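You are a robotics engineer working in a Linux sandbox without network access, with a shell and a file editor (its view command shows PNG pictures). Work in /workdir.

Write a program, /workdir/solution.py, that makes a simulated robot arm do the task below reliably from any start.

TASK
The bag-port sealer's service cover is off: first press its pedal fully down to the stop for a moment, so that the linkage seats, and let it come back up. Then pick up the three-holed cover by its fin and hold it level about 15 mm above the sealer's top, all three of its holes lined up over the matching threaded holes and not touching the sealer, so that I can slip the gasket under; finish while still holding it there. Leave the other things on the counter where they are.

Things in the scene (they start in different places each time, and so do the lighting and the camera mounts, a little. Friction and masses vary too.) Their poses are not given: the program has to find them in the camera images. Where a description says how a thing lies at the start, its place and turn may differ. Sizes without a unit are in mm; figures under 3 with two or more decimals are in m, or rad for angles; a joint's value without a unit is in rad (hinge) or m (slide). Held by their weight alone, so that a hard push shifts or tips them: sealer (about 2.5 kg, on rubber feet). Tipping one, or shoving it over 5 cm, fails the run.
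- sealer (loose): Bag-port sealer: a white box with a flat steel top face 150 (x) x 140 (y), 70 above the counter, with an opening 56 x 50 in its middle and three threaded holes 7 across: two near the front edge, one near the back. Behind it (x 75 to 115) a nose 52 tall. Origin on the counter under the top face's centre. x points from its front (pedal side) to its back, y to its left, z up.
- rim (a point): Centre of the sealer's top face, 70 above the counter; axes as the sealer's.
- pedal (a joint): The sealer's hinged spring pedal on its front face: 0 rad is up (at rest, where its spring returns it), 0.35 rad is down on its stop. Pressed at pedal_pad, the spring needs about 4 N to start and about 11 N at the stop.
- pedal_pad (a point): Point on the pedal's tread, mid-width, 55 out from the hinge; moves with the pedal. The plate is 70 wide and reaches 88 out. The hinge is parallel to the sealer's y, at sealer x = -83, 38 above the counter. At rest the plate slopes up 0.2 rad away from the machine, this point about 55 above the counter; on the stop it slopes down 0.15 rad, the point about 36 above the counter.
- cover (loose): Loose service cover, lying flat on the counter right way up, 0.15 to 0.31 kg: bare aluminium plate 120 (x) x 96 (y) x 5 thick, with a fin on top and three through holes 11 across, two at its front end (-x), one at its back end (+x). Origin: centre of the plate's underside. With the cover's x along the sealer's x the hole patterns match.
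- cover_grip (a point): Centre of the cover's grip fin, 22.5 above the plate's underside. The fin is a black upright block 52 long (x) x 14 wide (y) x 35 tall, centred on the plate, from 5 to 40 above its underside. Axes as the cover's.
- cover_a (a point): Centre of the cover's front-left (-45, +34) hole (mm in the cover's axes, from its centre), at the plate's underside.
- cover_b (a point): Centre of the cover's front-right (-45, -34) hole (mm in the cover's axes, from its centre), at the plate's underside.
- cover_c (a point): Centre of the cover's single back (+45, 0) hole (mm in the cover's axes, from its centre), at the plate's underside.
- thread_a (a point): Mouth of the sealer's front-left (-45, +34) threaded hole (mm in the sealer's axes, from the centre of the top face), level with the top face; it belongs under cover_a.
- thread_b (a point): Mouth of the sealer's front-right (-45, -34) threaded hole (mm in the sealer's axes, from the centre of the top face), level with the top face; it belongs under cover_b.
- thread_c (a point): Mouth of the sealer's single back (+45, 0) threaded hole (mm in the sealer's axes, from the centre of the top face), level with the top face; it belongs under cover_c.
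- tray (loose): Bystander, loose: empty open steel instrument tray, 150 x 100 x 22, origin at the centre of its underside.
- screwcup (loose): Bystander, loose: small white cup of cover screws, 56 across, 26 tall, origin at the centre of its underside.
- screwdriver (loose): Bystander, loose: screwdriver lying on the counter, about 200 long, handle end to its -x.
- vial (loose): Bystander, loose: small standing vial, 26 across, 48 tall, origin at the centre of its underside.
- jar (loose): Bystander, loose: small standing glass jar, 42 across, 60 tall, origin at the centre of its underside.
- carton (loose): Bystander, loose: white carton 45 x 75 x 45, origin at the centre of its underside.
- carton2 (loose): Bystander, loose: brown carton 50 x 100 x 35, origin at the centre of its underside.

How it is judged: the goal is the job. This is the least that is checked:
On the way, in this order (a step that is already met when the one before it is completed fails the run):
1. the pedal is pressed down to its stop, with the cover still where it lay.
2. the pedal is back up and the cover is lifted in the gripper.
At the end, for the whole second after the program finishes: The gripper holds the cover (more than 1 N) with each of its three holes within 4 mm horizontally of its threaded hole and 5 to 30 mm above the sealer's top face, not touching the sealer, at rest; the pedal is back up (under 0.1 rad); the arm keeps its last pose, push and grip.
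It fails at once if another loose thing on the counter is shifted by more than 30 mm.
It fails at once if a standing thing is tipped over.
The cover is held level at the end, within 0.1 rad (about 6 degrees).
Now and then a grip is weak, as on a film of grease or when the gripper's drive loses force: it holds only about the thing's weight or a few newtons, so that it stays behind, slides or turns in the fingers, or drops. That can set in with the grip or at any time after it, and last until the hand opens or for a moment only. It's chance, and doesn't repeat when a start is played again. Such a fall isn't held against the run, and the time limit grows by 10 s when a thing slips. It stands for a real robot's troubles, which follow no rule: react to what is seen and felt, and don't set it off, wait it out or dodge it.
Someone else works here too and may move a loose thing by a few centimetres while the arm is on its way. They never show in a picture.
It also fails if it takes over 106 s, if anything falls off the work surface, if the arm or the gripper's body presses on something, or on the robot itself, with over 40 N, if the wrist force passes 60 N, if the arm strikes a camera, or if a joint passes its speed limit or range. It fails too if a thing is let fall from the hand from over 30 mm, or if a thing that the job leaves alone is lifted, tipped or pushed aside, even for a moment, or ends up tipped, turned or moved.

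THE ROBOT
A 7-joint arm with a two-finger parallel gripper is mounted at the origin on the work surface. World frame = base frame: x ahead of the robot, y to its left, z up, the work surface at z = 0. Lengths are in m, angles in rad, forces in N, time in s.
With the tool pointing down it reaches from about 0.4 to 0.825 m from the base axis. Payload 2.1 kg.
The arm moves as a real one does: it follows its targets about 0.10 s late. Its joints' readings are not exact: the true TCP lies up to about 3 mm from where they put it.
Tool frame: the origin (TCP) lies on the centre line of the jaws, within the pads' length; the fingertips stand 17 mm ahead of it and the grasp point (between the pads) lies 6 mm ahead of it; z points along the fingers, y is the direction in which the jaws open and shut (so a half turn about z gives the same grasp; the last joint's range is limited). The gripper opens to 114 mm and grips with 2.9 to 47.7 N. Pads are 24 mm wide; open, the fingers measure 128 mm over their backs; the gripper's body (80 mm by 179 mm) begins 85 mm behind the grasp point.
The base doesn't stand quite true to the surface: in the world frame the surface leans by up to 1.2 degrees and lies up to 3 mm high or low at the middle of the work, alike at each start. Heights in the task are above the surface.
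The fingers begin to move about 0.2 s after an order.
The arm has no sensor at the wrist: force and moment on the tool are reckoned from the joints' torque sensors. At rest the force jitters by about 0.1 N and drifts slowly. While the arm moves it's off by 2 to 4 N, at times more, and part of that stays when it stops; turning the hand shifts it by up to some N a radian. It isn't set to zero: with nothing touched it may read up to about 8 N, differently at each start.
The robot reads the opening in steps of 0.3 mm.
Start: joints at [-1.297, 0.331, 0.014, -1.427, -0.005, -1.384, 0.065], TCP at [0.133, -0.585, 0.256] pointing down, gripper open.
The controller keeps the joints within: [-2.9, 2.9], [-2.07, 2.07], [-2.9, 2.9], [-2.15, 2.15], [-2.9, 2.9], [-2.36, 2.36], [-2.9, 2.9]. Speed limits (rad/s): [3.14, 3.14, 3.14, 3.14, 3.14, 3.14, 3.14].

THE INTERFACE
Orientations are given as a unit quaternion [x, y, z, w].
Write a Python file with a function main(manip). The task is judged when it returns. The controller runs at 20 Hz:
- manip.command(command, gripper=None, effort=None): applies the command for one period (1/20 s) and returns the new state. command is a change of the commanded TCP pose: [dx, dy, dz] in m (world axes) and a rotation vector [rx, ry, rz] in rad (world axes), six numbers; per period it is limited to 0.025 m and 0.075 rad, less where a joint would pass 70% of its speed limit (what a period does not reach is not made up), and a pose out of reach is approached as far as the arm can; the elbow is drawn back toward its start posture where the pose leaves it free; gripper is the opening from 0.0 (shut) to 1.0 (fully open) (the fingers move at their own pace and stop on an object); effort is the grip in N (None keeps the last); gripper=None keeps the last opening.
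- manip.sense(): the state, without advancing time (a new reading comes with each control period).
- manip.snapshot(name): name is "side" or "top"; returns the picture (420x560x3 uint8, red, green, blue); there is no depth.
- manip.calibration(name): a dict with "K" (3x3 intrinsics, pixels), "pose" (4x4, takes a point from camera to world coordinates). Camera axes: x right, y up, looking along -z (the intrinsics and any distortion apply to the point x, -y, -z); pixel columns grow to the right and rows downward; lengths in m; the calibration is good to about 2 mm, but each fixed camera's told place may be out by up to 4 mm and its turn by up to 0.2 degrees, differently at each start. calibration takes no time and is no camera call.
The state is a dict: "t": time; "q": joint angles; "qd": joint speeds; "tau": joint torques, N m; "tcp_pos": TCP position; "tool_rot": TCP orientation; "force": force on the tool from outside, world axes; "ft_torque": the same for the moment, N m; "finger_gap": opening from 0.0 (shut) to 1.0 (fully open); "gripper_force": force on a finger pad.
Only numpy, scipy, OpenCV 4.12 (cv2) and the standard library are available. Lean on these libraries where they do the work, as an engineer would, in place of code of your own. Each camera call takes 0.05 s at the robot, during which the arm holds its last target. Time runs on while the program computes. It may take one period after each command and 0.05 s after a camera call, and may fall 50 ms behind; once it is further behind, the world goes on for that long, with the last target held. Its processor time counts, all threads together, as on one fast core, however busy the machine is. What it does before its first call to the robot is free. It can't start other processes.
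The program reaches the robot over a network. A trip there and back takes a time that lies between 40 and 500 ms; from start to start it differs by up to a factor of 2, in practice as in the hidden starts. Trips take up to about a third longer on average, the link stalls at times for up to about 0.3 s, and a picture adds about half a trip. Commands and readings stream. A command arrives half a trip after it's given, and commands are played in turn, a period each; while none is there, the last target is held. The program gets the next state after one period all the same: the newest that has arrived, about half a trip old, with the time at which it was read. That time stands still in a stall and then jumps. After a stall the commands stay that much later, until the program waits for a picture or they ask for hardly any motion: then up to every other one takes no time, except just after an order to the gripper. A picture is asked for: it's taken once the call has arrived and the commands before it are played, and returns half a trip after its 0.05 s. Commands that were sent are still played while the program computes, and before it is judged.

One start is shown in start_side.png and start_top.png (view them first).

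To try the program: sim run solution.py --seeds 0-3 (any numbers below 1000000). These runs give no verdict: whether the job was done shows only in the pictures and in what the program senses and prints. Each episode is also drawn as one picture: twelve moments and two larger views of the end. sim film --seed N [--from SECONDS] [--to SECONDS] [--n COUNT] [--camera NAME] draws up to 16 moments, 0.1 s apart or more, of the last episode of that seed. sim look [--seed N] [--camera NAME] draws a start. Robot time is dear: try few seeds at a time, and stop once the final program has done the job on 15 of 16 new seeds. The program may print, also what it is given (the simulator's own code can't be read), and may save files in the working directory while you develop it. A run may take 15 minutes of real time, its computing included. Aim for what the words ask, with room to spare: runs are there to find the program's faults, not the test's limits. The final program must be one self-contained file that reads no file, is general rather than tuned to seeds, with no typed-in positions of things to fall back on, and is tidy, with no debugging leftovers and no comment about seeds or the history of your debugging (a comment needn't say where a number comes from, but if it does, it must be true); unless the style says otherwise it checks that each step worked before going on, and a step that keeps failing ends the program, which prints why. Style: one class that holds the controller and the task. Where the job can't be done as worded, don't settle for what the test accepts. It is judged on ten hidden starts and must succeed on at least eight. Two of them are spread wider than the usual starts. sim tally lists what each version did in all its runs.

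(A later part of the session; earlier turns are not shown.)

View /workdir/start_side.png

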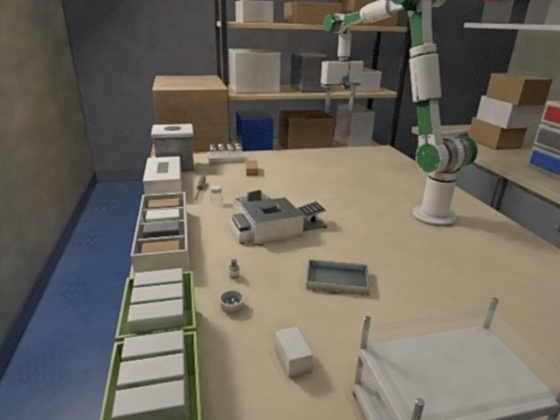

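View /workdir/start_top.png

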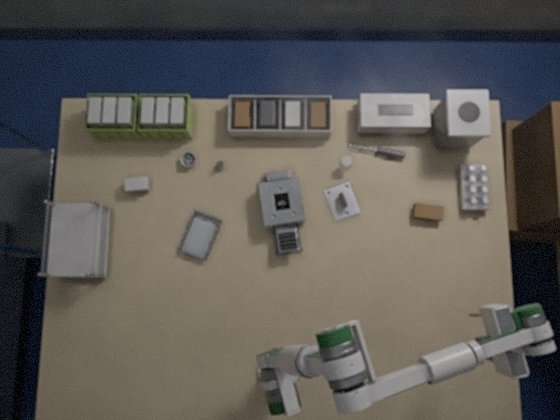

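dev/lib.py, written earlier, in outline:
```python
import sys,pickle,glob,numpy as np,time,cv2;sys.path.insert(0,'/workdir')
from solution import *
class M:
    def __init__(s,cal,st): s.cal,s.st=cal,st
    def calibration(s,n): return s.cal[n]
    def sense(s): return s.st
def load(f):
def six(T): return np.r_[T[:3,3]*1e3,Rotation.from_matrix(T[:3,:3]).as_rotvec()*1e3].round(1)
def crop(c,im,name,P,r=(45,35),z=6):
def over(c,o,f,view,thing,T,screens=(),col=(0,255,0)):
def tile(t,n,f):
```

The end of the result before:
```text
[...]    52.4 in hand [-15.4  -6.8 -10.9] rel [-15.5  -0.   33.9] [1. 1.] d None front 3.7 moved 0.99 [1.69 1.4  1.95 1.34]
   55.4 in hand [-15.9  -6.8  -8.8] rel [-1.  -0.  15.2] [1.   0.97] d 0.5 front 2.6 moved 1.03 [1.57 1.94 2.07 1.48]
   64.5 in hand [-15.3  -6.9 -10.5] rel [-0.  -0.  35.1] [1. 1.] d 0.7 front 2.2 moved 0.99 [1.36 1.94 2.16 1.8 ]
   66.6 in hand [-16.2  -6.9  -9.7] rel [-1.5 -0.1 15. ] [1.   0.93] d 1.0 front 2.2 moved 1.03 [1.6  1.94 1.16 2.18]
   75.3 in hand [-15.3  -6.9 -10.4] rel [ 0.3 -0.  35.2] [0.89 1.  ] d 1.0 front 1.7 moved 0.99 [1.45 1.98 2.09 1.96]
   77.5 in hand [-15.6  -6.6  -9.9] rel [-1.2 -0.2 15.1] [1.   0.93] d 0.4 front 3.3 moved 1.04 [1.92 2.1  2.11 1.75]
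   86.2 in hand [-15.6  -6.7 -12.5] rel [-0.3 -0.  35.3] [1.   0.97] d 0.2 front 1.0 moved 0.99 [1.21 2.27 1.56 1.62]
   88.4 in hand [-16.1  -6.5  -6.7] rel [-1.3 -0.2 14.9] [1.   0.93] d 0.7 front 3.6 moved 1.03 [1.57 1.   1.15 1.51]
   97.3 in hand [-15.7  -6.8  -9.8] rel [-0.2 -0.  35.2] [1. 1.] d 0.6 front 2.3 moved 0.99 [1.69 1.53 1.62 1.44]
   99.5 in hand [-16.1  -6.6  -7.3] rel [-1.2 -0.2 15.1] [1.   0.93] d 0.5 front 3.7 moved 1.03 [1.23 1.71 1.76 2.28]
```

```bash
cd /workdir; python3 -c "
import sys;sys.path.insert(0,'dev')
from lib import *
c,log,pics=load('r_27974_b');dump(c,log,46.5,58.5,3);print([(p['state']['t'],p['state']['tcp_pos']*1e3) for p in pics if 48<p['state']['t']<53])
dump(c,log,12,25,5)"
```

```text
46.59 [ 624.06 -108.64  107.48] [-21.83 -46.07   2.24] [ 1.2  0.8 -3.3] 13.8 44.8
46.79 [628.68 -97.59 107.48] [-16.6  -39.87   2.14] [-1.  -1.2 -3.5] 13.8 44.8
46.94 [632.04 -89.16 107.48] [-13.23 -33.73   2.09] [-0.   1.2 -1.9] 13.8 44.8
47.07 [634.1  -83.78 107.48] [ -9.91 -28.33   2.11] [ 0.5 -0.3 -3.4] 13.8 44.8
47.24 [634.81 -81.9  107.48] [ -4.73 -17.71   2.11] [-2.6 -0.7 -3. ] 13.8 44.8
47.39 [634.81 -81.9  107.48] [-1.25 -8.88  2.16] [-1.7 -0.6 -2.8] 13.8 44.8
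47.52 [634.81 -81.9  107.48] [ 0.82 -3.94  2.08] [-1.4 -1.2 -2.2] 13.8 44.8
47.69 [634.81 -81.9  107.48] [ 0.57 -1.16  0.94] [-1.6 -2.8 -2.4] 13.8 44.8
47.83 [634.81 -81.9  107.48] [ 0.3  -0.74  0.36] [-0.8 -1.6 -1.6] 13.8 44.8
47.98 [634.81 -81.9  107.48] [ 0.18 -0.35  0.11] [-0.6 -1.  -1.9] 13.8 44.8
48.86 [634.81 -81.9  107.48] [0.32 1.49 0.02] [-1.3  1.1 -1.9] 13.8 44.8
49.0 [634.67 -81.91 105.5 ] [0.31 0.9  1.99] [-0.8  1.  -2.2] 13.8 44.8
49.16 [634.15 -81.94  97.96] [0.75 0.55 9.53] [-0.2  1.  -2.7] 13.8 44.8
49.3 [633.64 -81.97  90.42] [ 1.21 -0.4  16.81] [-0.9  0.1 -1.7] 13.8 44.8
49.44 [633.5  -81.97  88.44] [ 2.   -0.46 15.51] [-0.4 -0.1  0.4] 13.8 44.8
49.56 [633.5  -81.97  88.44] [ 3.34 -0.44 10.  ] [ 0.2 -0.8 -3.1] 13.8 44.8
49.75 [633.5  -81.97  88.44] [ 0.25 -0.08  0.99] [-0.7  0.1 -0.8] 13.8 44.8
49.88 [633.5  -81.97  88.44] [ 0.19 -0.04  0.09] [-0.6 -0.7 -0.7] 13.8 44.8
50.06 [633.5  -81.97  88.44] [-0.63  0.15 -0.67] [-0.4 -0.9 -1. ] 13.8 44.8
50.16 [633.5  -81.97  88.44] [-1.16  0.19 -1.13] [-0.5 -0.4 -1.9] 13.8 44.8
50.35 [633.5  -81.97  88.44] [-0.65  0.12 -0.76] [-1.1  0.1 -2.2] 13.8 44.8
50.51 [633.5  -81.97  88.44] [-0.25  0.06 -0.3 ] [-0.9 -0.3 -3. ] 13.8 44.8
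51.29 [633.5  -81.97  88.44] [ 0.03 -0.    0.01] [-0.7  0.4 -2.8] 13.8 44.8
51.47 [633.42 -81.98  89.15] [ 0.11  0.01 -0.7 ] [-0.9  0.1 -2.8] 13.8 44.8
51.61 [633.39 -81.98  89.4 ] [ 0.14  0.01 -0.95] [-0.9  0.2 -3.2] 13.8 44.8
51.77 [633.39 -81.98  89.4 ] [ 0.03 -0.06 -0.76] [-1.3  0.4 -3. ] 13.8 44.8
51.91 [633.39 -81.98  89.4 ] [ 0.16 -0.02 -0.  ] [-1.2 -0.  -3.6] 13.8 44.8
52.77 [633.39 -81.98  89.4 ] [0.01 0.01 0.01] [-1.2 -0.  -3.4] 13.8 44.8
52.92 [633.75 -81.96  89.19] [-0.34 -0.01  0.22] [-1.3  0.1 -3.3] 13.8 44.8
53.07 [634.1  -81.94  88.99] [-0.7  -0.04  0.42] [-1.3  0.  -3.6] 13.8 44.8
53.19 [634.1  -81.94  88.99] [-0.75 -0.05  0.43] [-1.2 -0.2 -3.4] 13.8 44.8
53.34 [634.1  -81.94  88.99] [ 0.51 -0.14 -0.56] [-1.5  1.8 -1.8] 13.8 44.8
53.48 [634.1  -81.94  88.99] [ 1.01 -0.19 -0.94] [-1.7  0.7 -3.8] 13.8 44.8
53.67 [634.1  -81.94  88.99] [-0.55 -0.03 -0.52] [-1.1 -0.2 -2.4] 13.8 44.8
53.83 [634.1  -81.94  88.99] [-0.45  0.04 -0.21] [-1.6 -0.6 -2.7] 13.8 44.8
54.65 [634.1  -81.94  88.99] [-0.78  0.06  0.14] [-1.3 -0.7 -1.2] 13.8 44.8
54.8 [634.1  -81.94  87.24] [-0.24  0.02  2.29] [-1.8 -0.4 -1.6] 13.8 44.8
54.94 [634.1  -81.94  84.62] [-0.02 -0.    5.09] [-2.  -1.2 -2.4] 13.8 44.8
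55.09 [634.1  -81.94  82.74] [ 0.18 -0.06  7.01] [-2.2 -0.5 -2.4] 13.8 44.8
55.26 [634.1  -81.94  82.28] [ 1.08 -0.11  5.34] [-1.3 -0.  -1.5] 13.8 44.8
55.4 [634.1  -81.94  79.9 ] [ 2.06 -0.17  5.74] [-2.6 -0.4 -1.3] 13.8 44.8
55.54 [634.1  -81.94  77.85] [ 1.33 -0.08  5.97] [-3.1 -0.3 -1.8] 13.8 44.8
55.69 [634.1  -81.94  76.54] [ 0.81 -0.09  5.83] [-2.5 -0.6 -0.5] 13.8 44.8
55.82 [634.1  -81.94  74.59] [ 0.33 -0.01  5.5 ] [-1.9  0.1 -0.6] 13.8 44.8
55.98 [634.1  -81.94  72.22] [ 0.15 -0.    5.47] [-1.2  0.8 -1.3] 13.8 44.8
56.16 [634.1  -81.94  70.12] [ 0.14 -0.02  6.02] [-1.5 -0.5 -1.5] 13.8 44.8
56.31 [634.1  -81.94  68.82] [ 0.25 -0.05  6.65] [-1.9 -0.8  4.2] 13.8 44.9
56.46 [634.1  -81.94  68.39] [ 0.53 -0.14  6.5 ] [-3.1 -0.9 10.8] 13.8 45.1
56.61 [634.1  -81.94  74.08] [ 1.1  -0.25  0.56] [-3.8  0.2 14.5] 13.8 45.3
56.76 [634.1  -81.94  75.14] [ 1.11 -0.28 -0.6 ] [-4.5  0.3 16.5] 13.8 45.3
56.86 [634.1  -81.94  75.14] [ 1.46 -0.32 -0.58] [-3.9 -0.  15.6] 13.8 45.3
57.02 [634.1  -81.94  75.14] [ 1.3  -0.3  -0.18] [-0.4 -1.1  8.7] 13.8 45.1
57.17 [634.1  -81.94  75.14] [ 0.82 -0.62 -0.13] [ 1.1 -0.3  7.4] 13.8 45.1
57.33 [634.1  -81.94  75.14] [ 0.24 -0.15 -0.9 ] [ 0.2  0.4 -0.9] 29.6 0.0
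57.51 [634.1  -81.94  75.14] [-0.04 -0.04 -0.83] [ 0.  -0.6  0.7] 53.1 0.0
57.65 [634.1  -81.94  75.14] [-0.66  0.02 -0.65] [ 0.2 -0.5  0.8] 59.7 0.0
57.78 [634.1  -81.94  75.14] [-0.8   0.05 -0.72] [ 0.2 -0.4  1. ] 60.0 0.0
57.95 [634.13 -81.94  76.41] [-0.9   0.05 -1.92] [ 0.5 -0.9  1. ] 60.0 0.0
58.11 [634.39 -81.9   91.55] [ -0.8   -0.01 -16.71] [-0.2 -1.5  0.5] 60.0 0.0
58.24 [634.77 -81.85 113.33] [ -0.87  -0.08 -38.19] [-0.7 -0.5  0.7] 60.0 0.0
58.41 [635.03 -81.81 128.46] [ -1.71  -0.02 -50.73] [-0.7 -0.6 -2.1] 60.0 0.0
[(48.6917, array([635.45, -79.06, 124.51])), (51.1583, array([633.57, -81.94, 105.44])), (52.625, array([633.48, -81.96, 106.41]))]
12.01 [487.97 -93.78  39.94] [-1.91  0.03  6.2 ] [-4.1  1.4  4.8] 0.6 2.0
12.22 [487.97 -93.78  39.59] [-2.15  0.07  3.76] [-6.3  1.1  5.8] 0.6 2.4
12.5 [487.97 -93.78  38.84] [-2.46  0.09  0.55] [-7.6  1.   8.2] 0.6 3.4
12.75 [487.97 -93.78  36.96] [-2.48  0.1   2.25] [-7.3  0.9  7.9] 0.6 3.5
12.99 [487.97 -93.78  35.74] [-2.5   0.1   2.41] [-7.9  1.8  7.5] 0.6 3.8
13.26 [487.97 -93.78  34.03] [-2.55  0.11  2.29] [-8.4  1.2  8.2] 0.6 4.1
13.5 [487.97 -93.78  32.76] [-2.56  0.13  2.5 ] [-8.   2.   8.9] 0.6 4.3
13.76 [487.97 -93.78  31.24] [-2.56  0.15  2.28] [-8.5  2.2  9.4] 0.6 4.6
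13.99 [487.97 -93.78  29.95] [-2.54  0.17  2.57] [-8.1  2.6 10.5] 0.6 4.8
14.25 [487.97 -93.78  28.66] [-2.49  0.19  2.39] [-8.6  3.4 12.3] 0.6 5.9
14.48 [487.97 -93.78  27.91] [-2.49  0.18  2.89] [-9.6  3.5 16. ] 0.6 7.9
14.76 [487.97 -93.78  30.74] [-2.48  0.17 -0.26] [-12.3   4.5  21.7] 0.6 11.0
14.98 [487.97 -93.78  30.74] [-2.49  0.17 -0.3 ] [-12.5   4.4  22.4] 0.6 11.3
15.26 [487.97 -93.78  41.16] [ -2.55   0.18 -10.58] [-9.9  3.6 19.7] 0.6 9.7
15.51 [487.97 -93.78  51.59] [ -2.64   0.21 -20.01] [-5.   1.9  7.5] 0.6 4.6
15.76 [487.97 -93.78  51.59] [-1.87  0.07 -6.4 ] [0.1 0.3 2.1] 0.6 1.9
15.98 [487.97 -93.78  51.59] [-0.98  0.01 -1.74] [-2.4 -1.4  3.9] 0.6 1.6
16.26 [487.97 -93.78  66.82] [ -0.64  -0.02 -15.76] [-4.1 -0.7  3.4] 0.6 1.5
16.48 [487.97 -93.78  68.74] [  0.23  -0.02 -13.99] [-2.8 -0.2 -0.3] 0.6 1.0
16.73 [487.97 -93.78  68.74] [2.14 0.22 1.33] [-1.6 -0.7 -1.4] 0.6 0.0
17.0 [487.97 -93.78  68.74] [ 1.48 -0.    1.53] [-2.1  0.4 -1.1] 0.6 0.0
17.26 [487.97 -93.78  68.74] [ 1.44 -0.15  1.48] [-1.2  0.9 -0.7] 28.4 0.0
17.5 [487.97 -93.78  68.74] [ 1.06 -0.16  0.81] [-1.7  1.3  0.1] 61.2 0.0
17.76 [487.97 -93.78  68.74] [ 0.4  -0.15  0.21] [-0.5  1.4  0.7] 96.2 0.0
17.98 [487.97 -93.78  68.74] [ 0.14 -0.16  0.07] [-0.3  1.7  0.8] 113.7 0.0
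18.26 [487.97 -93.78  66.99] [ 0.05 -0.05  1.77] [0.  0.8 1. ] 114.0 0.0
18.5 [487.97 -93.78  58.24] [ 0.   -0.02 10.5 ] [0.4 0.3 0.9] 114.0 0.0
18.73 [487.97 -93.78  51.44] [-0.14  0.03 11.81] [-1.2  1.6  1. ] 114.0 0.0
18.98 [487.97 -93.78  44.92] [-0.24  0.13 10.32] [-1.7  0.1  0.7] 114.0 0.0
19.24 [487.97 -93.78  37.74] [ 0.02  0.11 11.24] [-2.3 -0.2  2.9] 114.0 0.0
19.47 [487.97 -93.78  37.74] [0.04 0.16 4.8 ] [-0.9 -0.2  1.1] 114.0 0.0
19.73 [487.97 -93.78  37.74] [-0.06  0.15  0.01] [-0.5 -0.3  2. ] 114.0 0.0
20.01 [487.97 -93.78  37.74] [-0.04 -0.07  0.01] [-0.1  0.6  2.3] 114.0 0.0
20.26 [487.97 -93.78  37.74] [-0.04 -0.05  0.  ] [-0.5  0.2  2.3] 106.5 0.0
20.49 [487.97 -93.78  37.74] [-0.15  1.03 -0.09] [0.5 3.  1.6] 75.8 1.7
20.74 [487.97 -93.78  37.74] [-0.24  3.63 -0.23] [-0.6  4.1  2.8] 70.4 2.9
21.01 [487.77 -90.14  37.74] [-0.04 -0.01 -0.23] [-0.1  4.1  2.1] 70.4 2.9
21.25 [487.77 -90.14  37.74] [-0.    0.11 -0.19] [-1.1  0.3  4. ] 70.4 2.9
21.5 [487.77 -90.14  37.74] [-0.05  0.1  -0.37] [-0.5  0.3  5.1] 70.4 2.9
21.76 [487.77 -90.14  37.74] [-0.07  0.1  -0.52] [-0.4  0.5  5.3] 70.4 2.9
21.98 [487.77 -90.14  37.74] [-0.02  0.09 -0.31] [-0.3  0.8  4.7] 70.4 2.9
22.23 [487.77 -90.14  37.74] [-0.09  0.04 -0.26] [-0.   0.7  3.7] 70.6 1.1
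22.49 [487.77 -90.14  66.84] [ -0.83  -2.03 -29.48] [-1.2  1.1  1.3] 101.9 0.0
22.76 [487.77 -90.14 120.89] [ -2.94  -1.15 -79.69] [ 0.7 -0.  -1.2] 114.0 0.0
22.96 [487.77 -90.14 150.  ] [ -1.27   0.11 -76.62] [-0.6 -0.4 -1. ] 114.0 0.0
23.25 [489.79 -65.11 150.  ] [ -2.05 -24.37 -16.37] [-0.3  0.4 -0.9] 114.0 0.0
23.48 [489.27  -2.8  150.  ] [ -1.85 -85.72  -0.54] [-0.5  0.2 -2. ] 114.0 0.0
23.75 [476.95  76.3  150.  ] [  14.66 -126.14    1.03] [-1.7 -2.4  0. ] 114.0 0.0
23.98 [452.1  151.32 150.  ] [  36.61 -131.91    0.67] [ 0.1 -1.7  0.2] 114.0 0.0
24.23 [425.06 205.03 150.  ] [  48.03 -107.69    0.76] [-1.8 -2.   0.7] 114.0 0.0
24.49 [412.46 225.33 150.  ] [ 31.54 -52.12   0.84] [ 0.2 -1.2  0.4] 114.0 0.0
```

```bash
cd /workdir; python3 -c "
import sys;sys.path.insert(0,'dev')
from lib import *
np.set_printoptions(precision=1)
c,log,pics=load('r_27974_b')
for g,s in log:
    if 47.2<s['t']<51.4:
        c.state=s;print(round(s['t'],2),(c.hand()-g)[:3,3]*1e3,s['q']*1e3,s['qd']*1e3)
cal,log,pics,S,Cv=pickle.load(open('data/p1.pkl','rb'))
for tag,p,q,s in log[::2]:
    if 34.2<s['t']<36 or 42.5<s['t']<44.6: print(round(s['t'],2),(s['tcp_pos']-p)*1e3,s['q']*1e3)
"
```

```text
47.24 [ -4.7 -17.7   2.1] [ -360.7   447.2   360.4 -1569.3  -171.5 -1148.7   112.5] [ 101.9   28.4    6.    42.6  -11.2  -10.9 -492.6]
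47.28 [ -3.7 -15.3   2.1] [ -356.4   448.3   360.4 -1567.6  -171.9 -1149.2    92.9] [  99.7   27.8   -1.2   41.6  -10.3  -12.5 -452.2]
47.33 [ -2.5 -12.4   2.1] [ -351.5   449.6   360.4 -1565.5  -172.3 -1149.9    71.4] [  97.6   24.8   -0.6   38.1    0.5  -13.5 -404.5]
47.39 [-1.2 -8.9  2.2] [ -345.6   451.    360.  -1563.3  -172.  -1150.5    49.4] [ 105.    22.   -16.9   36.3    3.3   -6.2 -348.7]
47.42 [-0.7 -7.6  2.2] [ -343.    451.5   359.4 -1562.4  -171.9 -1150.6    41.1] [ 103.6   20.   -30.3   34.3    0.9   -1.3 -318.3]
47.48 [ 0.3 -5.4  2.2] [ -337.2   452.7   356.8 -1560.4  -171.3 -1150.5    25.1] [  96.4   21.4  -57.9   36.4   20.7   -0.4 -230.3]
47.52 [ 0.8 -3.9  2.1] [ -332.3   453.9   353.5 -1558.6  -170.  -1151.2    14.9] [  97.3   23.7  -70.1   33.8   38.1  -31.9 -177.2]
47.58 [ 0.7 -2.6  1.7] [ -327.5   455.1   349.6 -1557.1  -167.8 -1152.6     7.3] [  95.9   23.   -85.9   26.5   44.5  -19.7 -123.7]
47.64 [ 0.7 -1.5  1.2] [ -321.1   456.6   343.2 -1555.4  -164.6 -1153.4     1.1] [  93.2   19.9 -106.4   25.1   50.4  -11.   -65.3]
47.69 [ 0.6 -1.2  0.9] [ -316.5   457.5   337.7 -1554.2  -162.1 -1153.8    -1.7] [  90.8   16.9 -114.1   24.5   50.2   -5.9  -47.1]
47.74 [ 0.4 -1.   0.7] [ -312.1   458.3   331.9 -1553.   -159.5 -1154.1    -3.8] [  88.    15.4 -115.    22.3   53.    -4.8  -39.3]
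47.79 [ 0.4 -0.9  0.5] [ -307.7   459.1   326.2 -1551.8  -156.9 -1154.3    -5.7] [  88.2   13.1 -113.2   21.9   53.1   -3.1  -36.8]
47.83 [ 0.3 -0.7  0.4] [ -304.1   459.6   321.5 -1550.9  -154.6 -1154.3    -7.2] [  86.6   12.8 -112.1   22.1   52.2   -0.6  -36.5]
47.88 [ 0.2 -0.6  0.2] [ -299.8   460.2   315.9 -1549.9  -152.  -1154.4    -9. ] [  85.1   12.  -110.7   20.3   51.4   -0.8  -35.9]
47.93 [ 0.2 -0.4  0.2] [ -295.6   460.7   310.5 -1548.8  -149.5 -1154.4   -10.8] [  82.8    9.8 -107.9   20.5   49.7    0.1  -37.1]
47.98 [ 0.2 -0.3  0.1] [ -292.2   461.1   306.  -1548.   -147.4 -1154.4   -12.4] [  80.7    9.7 -106.6   19.4   49.4   -0.5  -36.2]
48.02 [ 0.1 -0.3  0.1] [ -288.1   461.6   300.6 -1547.   -144.9 -1154.4   -14.2] [  79.6    8.7 -106.8   20.1   48.5   -1.1  -36.7]
48.09 [ 0.1 -0.2  0. ] [ -282.9   462.1   293.6 -1545.7  -141.7 -1154.4   -16.6] [  76.9    8.4 -103.5   19.1   48.7    0.1  -36.1]
48.86 [0.3 1.5 0. ] [ -249.9   465.6   251.4 -1537.7  -121.3 -1153.5   -32.2] [  0.5  -0.1 -16.2  -1.1  -3.8  -0.3   0.6]
48.87 [0.3 1.4 0. ] [ -249.9   465.6   251.3 -1537.7  -121.3 -1153.5   -32.2] [  1.1  -0.  -14.6  -1.   -1.5   1.9  -0.1]
48.91 [0.3 1.2 0.5] [ -249.9   465.6   250.8 -1537.7  -121.2 -1153.5   -32.2] [-0.2 -1.2 -6.4  0.5 -3.7 -1.3  0. ]
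49.0 [0.3 0.9 2. ] [ -249.9   465.6   250.3 -1537.7  -121.2 -1153.5   -32.2] [ 0.4  1.1 -4.4  0.6  1.9  0.1 -1.2]
49.04 [0.4 0.8 4.1] [ -249.9   465.6   250.1 -1537.6  -121.2 -1153.5   -32.2] [ 0.3  0.3 -5.4  0.3 -0.7 -0.4  0.1]
49.11 [0.6 0.6 6.7] [ -249.9   465.6   249.8 -1537.7  -121.2 -1153.5   -32.2] [ 0.7 -0.8 -2.5  0.  -0.2 -0.3  0.2]
49.16 [0.8 0.5 9.5] [ -249.9   465.6   249.7 -1537.7  -121.2 -1153.5   -32.2] [-0.2 -0.7 -2.7  0.6  0.6 -0.9 -0.9]
49.21 [ 0.9  0.3 12.3] [ -249.4   465.7   248.7 -1537.6  -121.  -1153.5   -32.6] [ 24.6   2.9 -41.    7.   -8.1 -10.2 -16.9]
49.26 [ 1.  -0.2 14.9] [ -247.8   465.9   245.9 -1537.1  -120.4 -1153.4   -33.6] [ 39.6   7.6 -68.7   9.   28.7  12.5 -21.9]
49.3 [ 1.2 -0.4 16.8] [ -245.9   466.4   242.8 -1536.9  -119.2 -1152.6   -34.6] [ 52.   15.5 -79.7   2.1  33.3  29.3 -24.9]
49.35 [ 1.4 -0.4 17.5] [ -243.    467.5   238.7 -1536.9  -117.4 -1150.8   -35.8] [ 61.3  30.5 -83.9  -0.7  35.5  39.4 -24.9]
49.4 [ 1.7 -0.4 16.8] [ -239.8   469.3   234.4 -1536.9  -115.8 -1148.5   -37. ] [ 64.7  41.3 -86.8  -0.4  29.7  54.7 -23.1]
49.44 [ 2.  -0.5 15.5] [ -237.1   471.2   230.8 -1536.9  -114.6 -1145.9   -38. ] [ 64.4  49.1 -88.4  -0.5  28.6  66.7 -22.1]
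49.49 [ 2.6 -0.5 13.5] [ -234.    473.7   226.5 -1537.8  -113.4 -1140.9   -39. ] [ 59.2  50.3 -81.3 -34.4  25.2 127.3 -20. ]
49.51 [ 2.8 -0.5 12.7] [ -233.1   474.5   225.2 -1538.4  -113.  -1138.7   -39.4] [ 57.6  50.8 -81.1 -41.9  28.3 141.2 -19.1]
49.56 [ 3.3 -0.4 10. ] [ -230.    477.2   221.1 -1540.9  -111.7 -1131.5   -40.3] [ 61.5  56.5 -79.7 -48.5  23.4 107.9 -20.2]
49.65 [ 1.6 -0.2  4.7] [ -224.5   482.    213.6 -1546.   -109.2 -1124.9   -42.2] [ 59.5  49.7 -80.2 -53.1  26.7  61.9 -23.5]
49.7 [ 0.8 -0.1  2.4] [ -221.6   484.2   209.6 -1548.2  -107.8 -1122.2   -43.4] [ 57.6  36.6 -78.3 -33.2  28.6  45.5 -23.3]
49.75 [ 0.2 -0.1  1. ] [ -218.9   485.6   205.9 -1549.4  -106.4 -1120.4   -44.5] [ 50.4  21.5 -68.5 -14.7  29.5  25.7 -23.3]
49.81 [ 0.  -0.1  0.3] [ -216.    486.4   202.  -1549.7  -104.7 -1119.3   -45.9] [ 49.1   7.3 -67.6   2.7  28.7  19.6 -25.5]
49.84 [ 0.1 -0.1  0.2] [ -214.3   486.6   199.7 -1549.6  -103.7 -1118.5   -46.8] [ 50.9   4.3 -67.8  -1.5  30.6  27.6 -25.6]
49.88 [ 0.2 -0.   0.1] [ -212.7   486.8   197.5 -1549.6  -102.6 -1117.6   -47.6] [ 50.2   4.6 -67.2  -0.4  33.2  28.8 -25.9]
49.96 [ 0.2  0.1 -0.2] [ -208.6   487.2   192.  -1549.6   -99.9 -1115.9   -49.8] [ 48.4   4.3 -65.2  -1.3  30.9  -6.4 -26.2]
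50.0 [-0.2  0.1 -0.4] [ -206.6   487.4   189.2 -1549.6   -98.4 -1116.4   -50.8] [ 47.4   8.  -64.8   1.1  32.9 -11.9 -24.7]
50.06 [-0.6  0.2 -0.7] [ -203.8   487.8   185.5 -1549.6   -96.6 -1116.4   -52.3] [ 46.2   6.  -63.3   0.5  30.3   5.  -23.5]
50.11 [-0.8  0.2 -0.9] [ -201.5   488.1   182.3 -1549.6   -95.  -1116.1   -53.5] [ 44.6   7.  -62.3   0.3  31.2   7.7 -24. ]
50.12 [-0.9  0.2 -1. ] [ -200.8   488.3   181.3 -1549.6   -94.5 -1116.    -53.9] [ 44.8   7.4 -61.7   0.2  30.5  -1.  -25.4]
50.16 [-1.2  0.2 -1.1] [ -199.3   488.5   179.2 -1549.6   -93.5 -1116.1   -54.7] [ 44.6   6.1 -61.9  -0.6  31.4  -5.2 -23.7]
50.25 [-1.4  0.2 -1.2] [ -195.3   489.2   173.7 -1548.8   -90.7 -1116.4   -56.8] [ 42.4   7.8 -59.8  20.1  28.4  -1.  -23.8]
50.31 [-1.   0.2 -1. ] [ -192.8   489.5   170.3 -1547.5   -89.1 -1116.3   -58.2] [ 42.9   5.8 -58.1  22.   28.5   5.  -23.2]
50.35 [-0.6  0.1 -0.8] [ -191.1   489.8   167.9 -1546.5   -87.9 -1116.    -59.1] [ 41.3   6.2 -56.   21.9  27.    0.6 -22.6]
50.4 [-0.5  0.1 -0.5] [ -189.1   490.1   165.1 -1545.5   -86.5 -1116.3   -60.2] [ 40.7   5.  -56.   17.4  29.4  -6.2 -22. ]
50.46 [-0.4  0.1 -0.4] [ -186.7   490.4   161.9 -1544.6   -84.9 -1116.5   -61.4] [ 39.1   5.8 -54.   17.4  26.7  -2.1 -20.3]
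50.51 [-0.3  0.1 -0.3] [ -184.8   490.7   159.2 -1543.8   -83.5 -1116.5   -62.5] [ 39.    5.2 -52.9  14.6  27.   -2.  -21.2]
50.56 [-0.2  0.  -0.2] [ -182.9   491.    156.6 -1543.1   -82.2 -1116.6   -63.5] [ 37.8   6.  -52.7  13.1  26.6  -1.  -20.9]
50.61 [-0.1  0.  -0.2] [ -181.    491.3   154.  -1542.5   -80.9 -1116.6   -64.5] [ 36.4   6.  -51.1  12.5  25.9  -2.2 -18.9]
51.29 [ 0. -0.  0.] [ -166.    493.8   133.2 -1538.2   -70.4 -1116.7   -72.6] [-0.3 -0.3  0.2 -0.   0.1 -0.3 -0.9]
51.38 [0. 0. 0.] [ -166.    493.8   133.2 -1538.2   -70.4 -1116.7   -72.6] [-0.5  0.7  0.8  0.8 -0.5 -0.1  0.8]
34.23 [-4.  -2.2  1. ] [ -564.7   607.8     9.  -1583.5   -14.7  -949.1   397.4]
34.33 [-3.  -2.2  1.5] [ -564.9   607.3     9.7 -1582.9   -13.8  -947.8   397.3]
34.43 [-3.  -2.6  1.5] [ -565.    607.3     9.6 -1583.    -14.9  -946.8   390.2]
34.53 [-3.  -2.5  1.5] [ -565.    607.4     9.7 -1582.8   -14.7  -947.5   392. ]
34.63 [-3.2 -2.4  1.5] [ -565.    607.4     9.7 -1582.7   -14.8  -948.3   393.8]
34.73 [-3.3 -2.4  1.6] [ -565.1   607.4     9.7 -1582.5   -15.   -949.    394.6]
34.83 [-3.5 -2.5  1.6] [ -565.3   607.3     9.9 -1582.5   -15.3  -949.5   394.9]
34.94 [-3.8 -2.5  1.7] [ -565.5   607.2    10.  -1582.5   -15.5  -950.3   395.8]
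35.03 [-4.1 -2.3  1.8] [ -565.7   607.     10.1 -1582.5   -15.5  -951.6   396.2]
42.53 [-3.3 -2.4 50.3] [   32.1   365.3   182.  -1617.    -78.  -1162.9   549.1]
42.65 [-3.3 -2.4 48.8] [   39.6   368.6   173.2 -1615.9   -76.2 -1161.9   547.9]
42.71 [-2.8 -3.  45.2] [   42.9   373.    168.  -1618.3   -75.8 -1155.    547.3]
44.42 [-3.3 -7.8  1.5] [   75.6   416.7   125.9 -1660.9   -66.3 -1065.6   539.8]
44.52 [ -3.3 -21.6  -0.4] [   75.6   416.7   125.9 -1660.8   -66.4 -1065.6   539.8]
```

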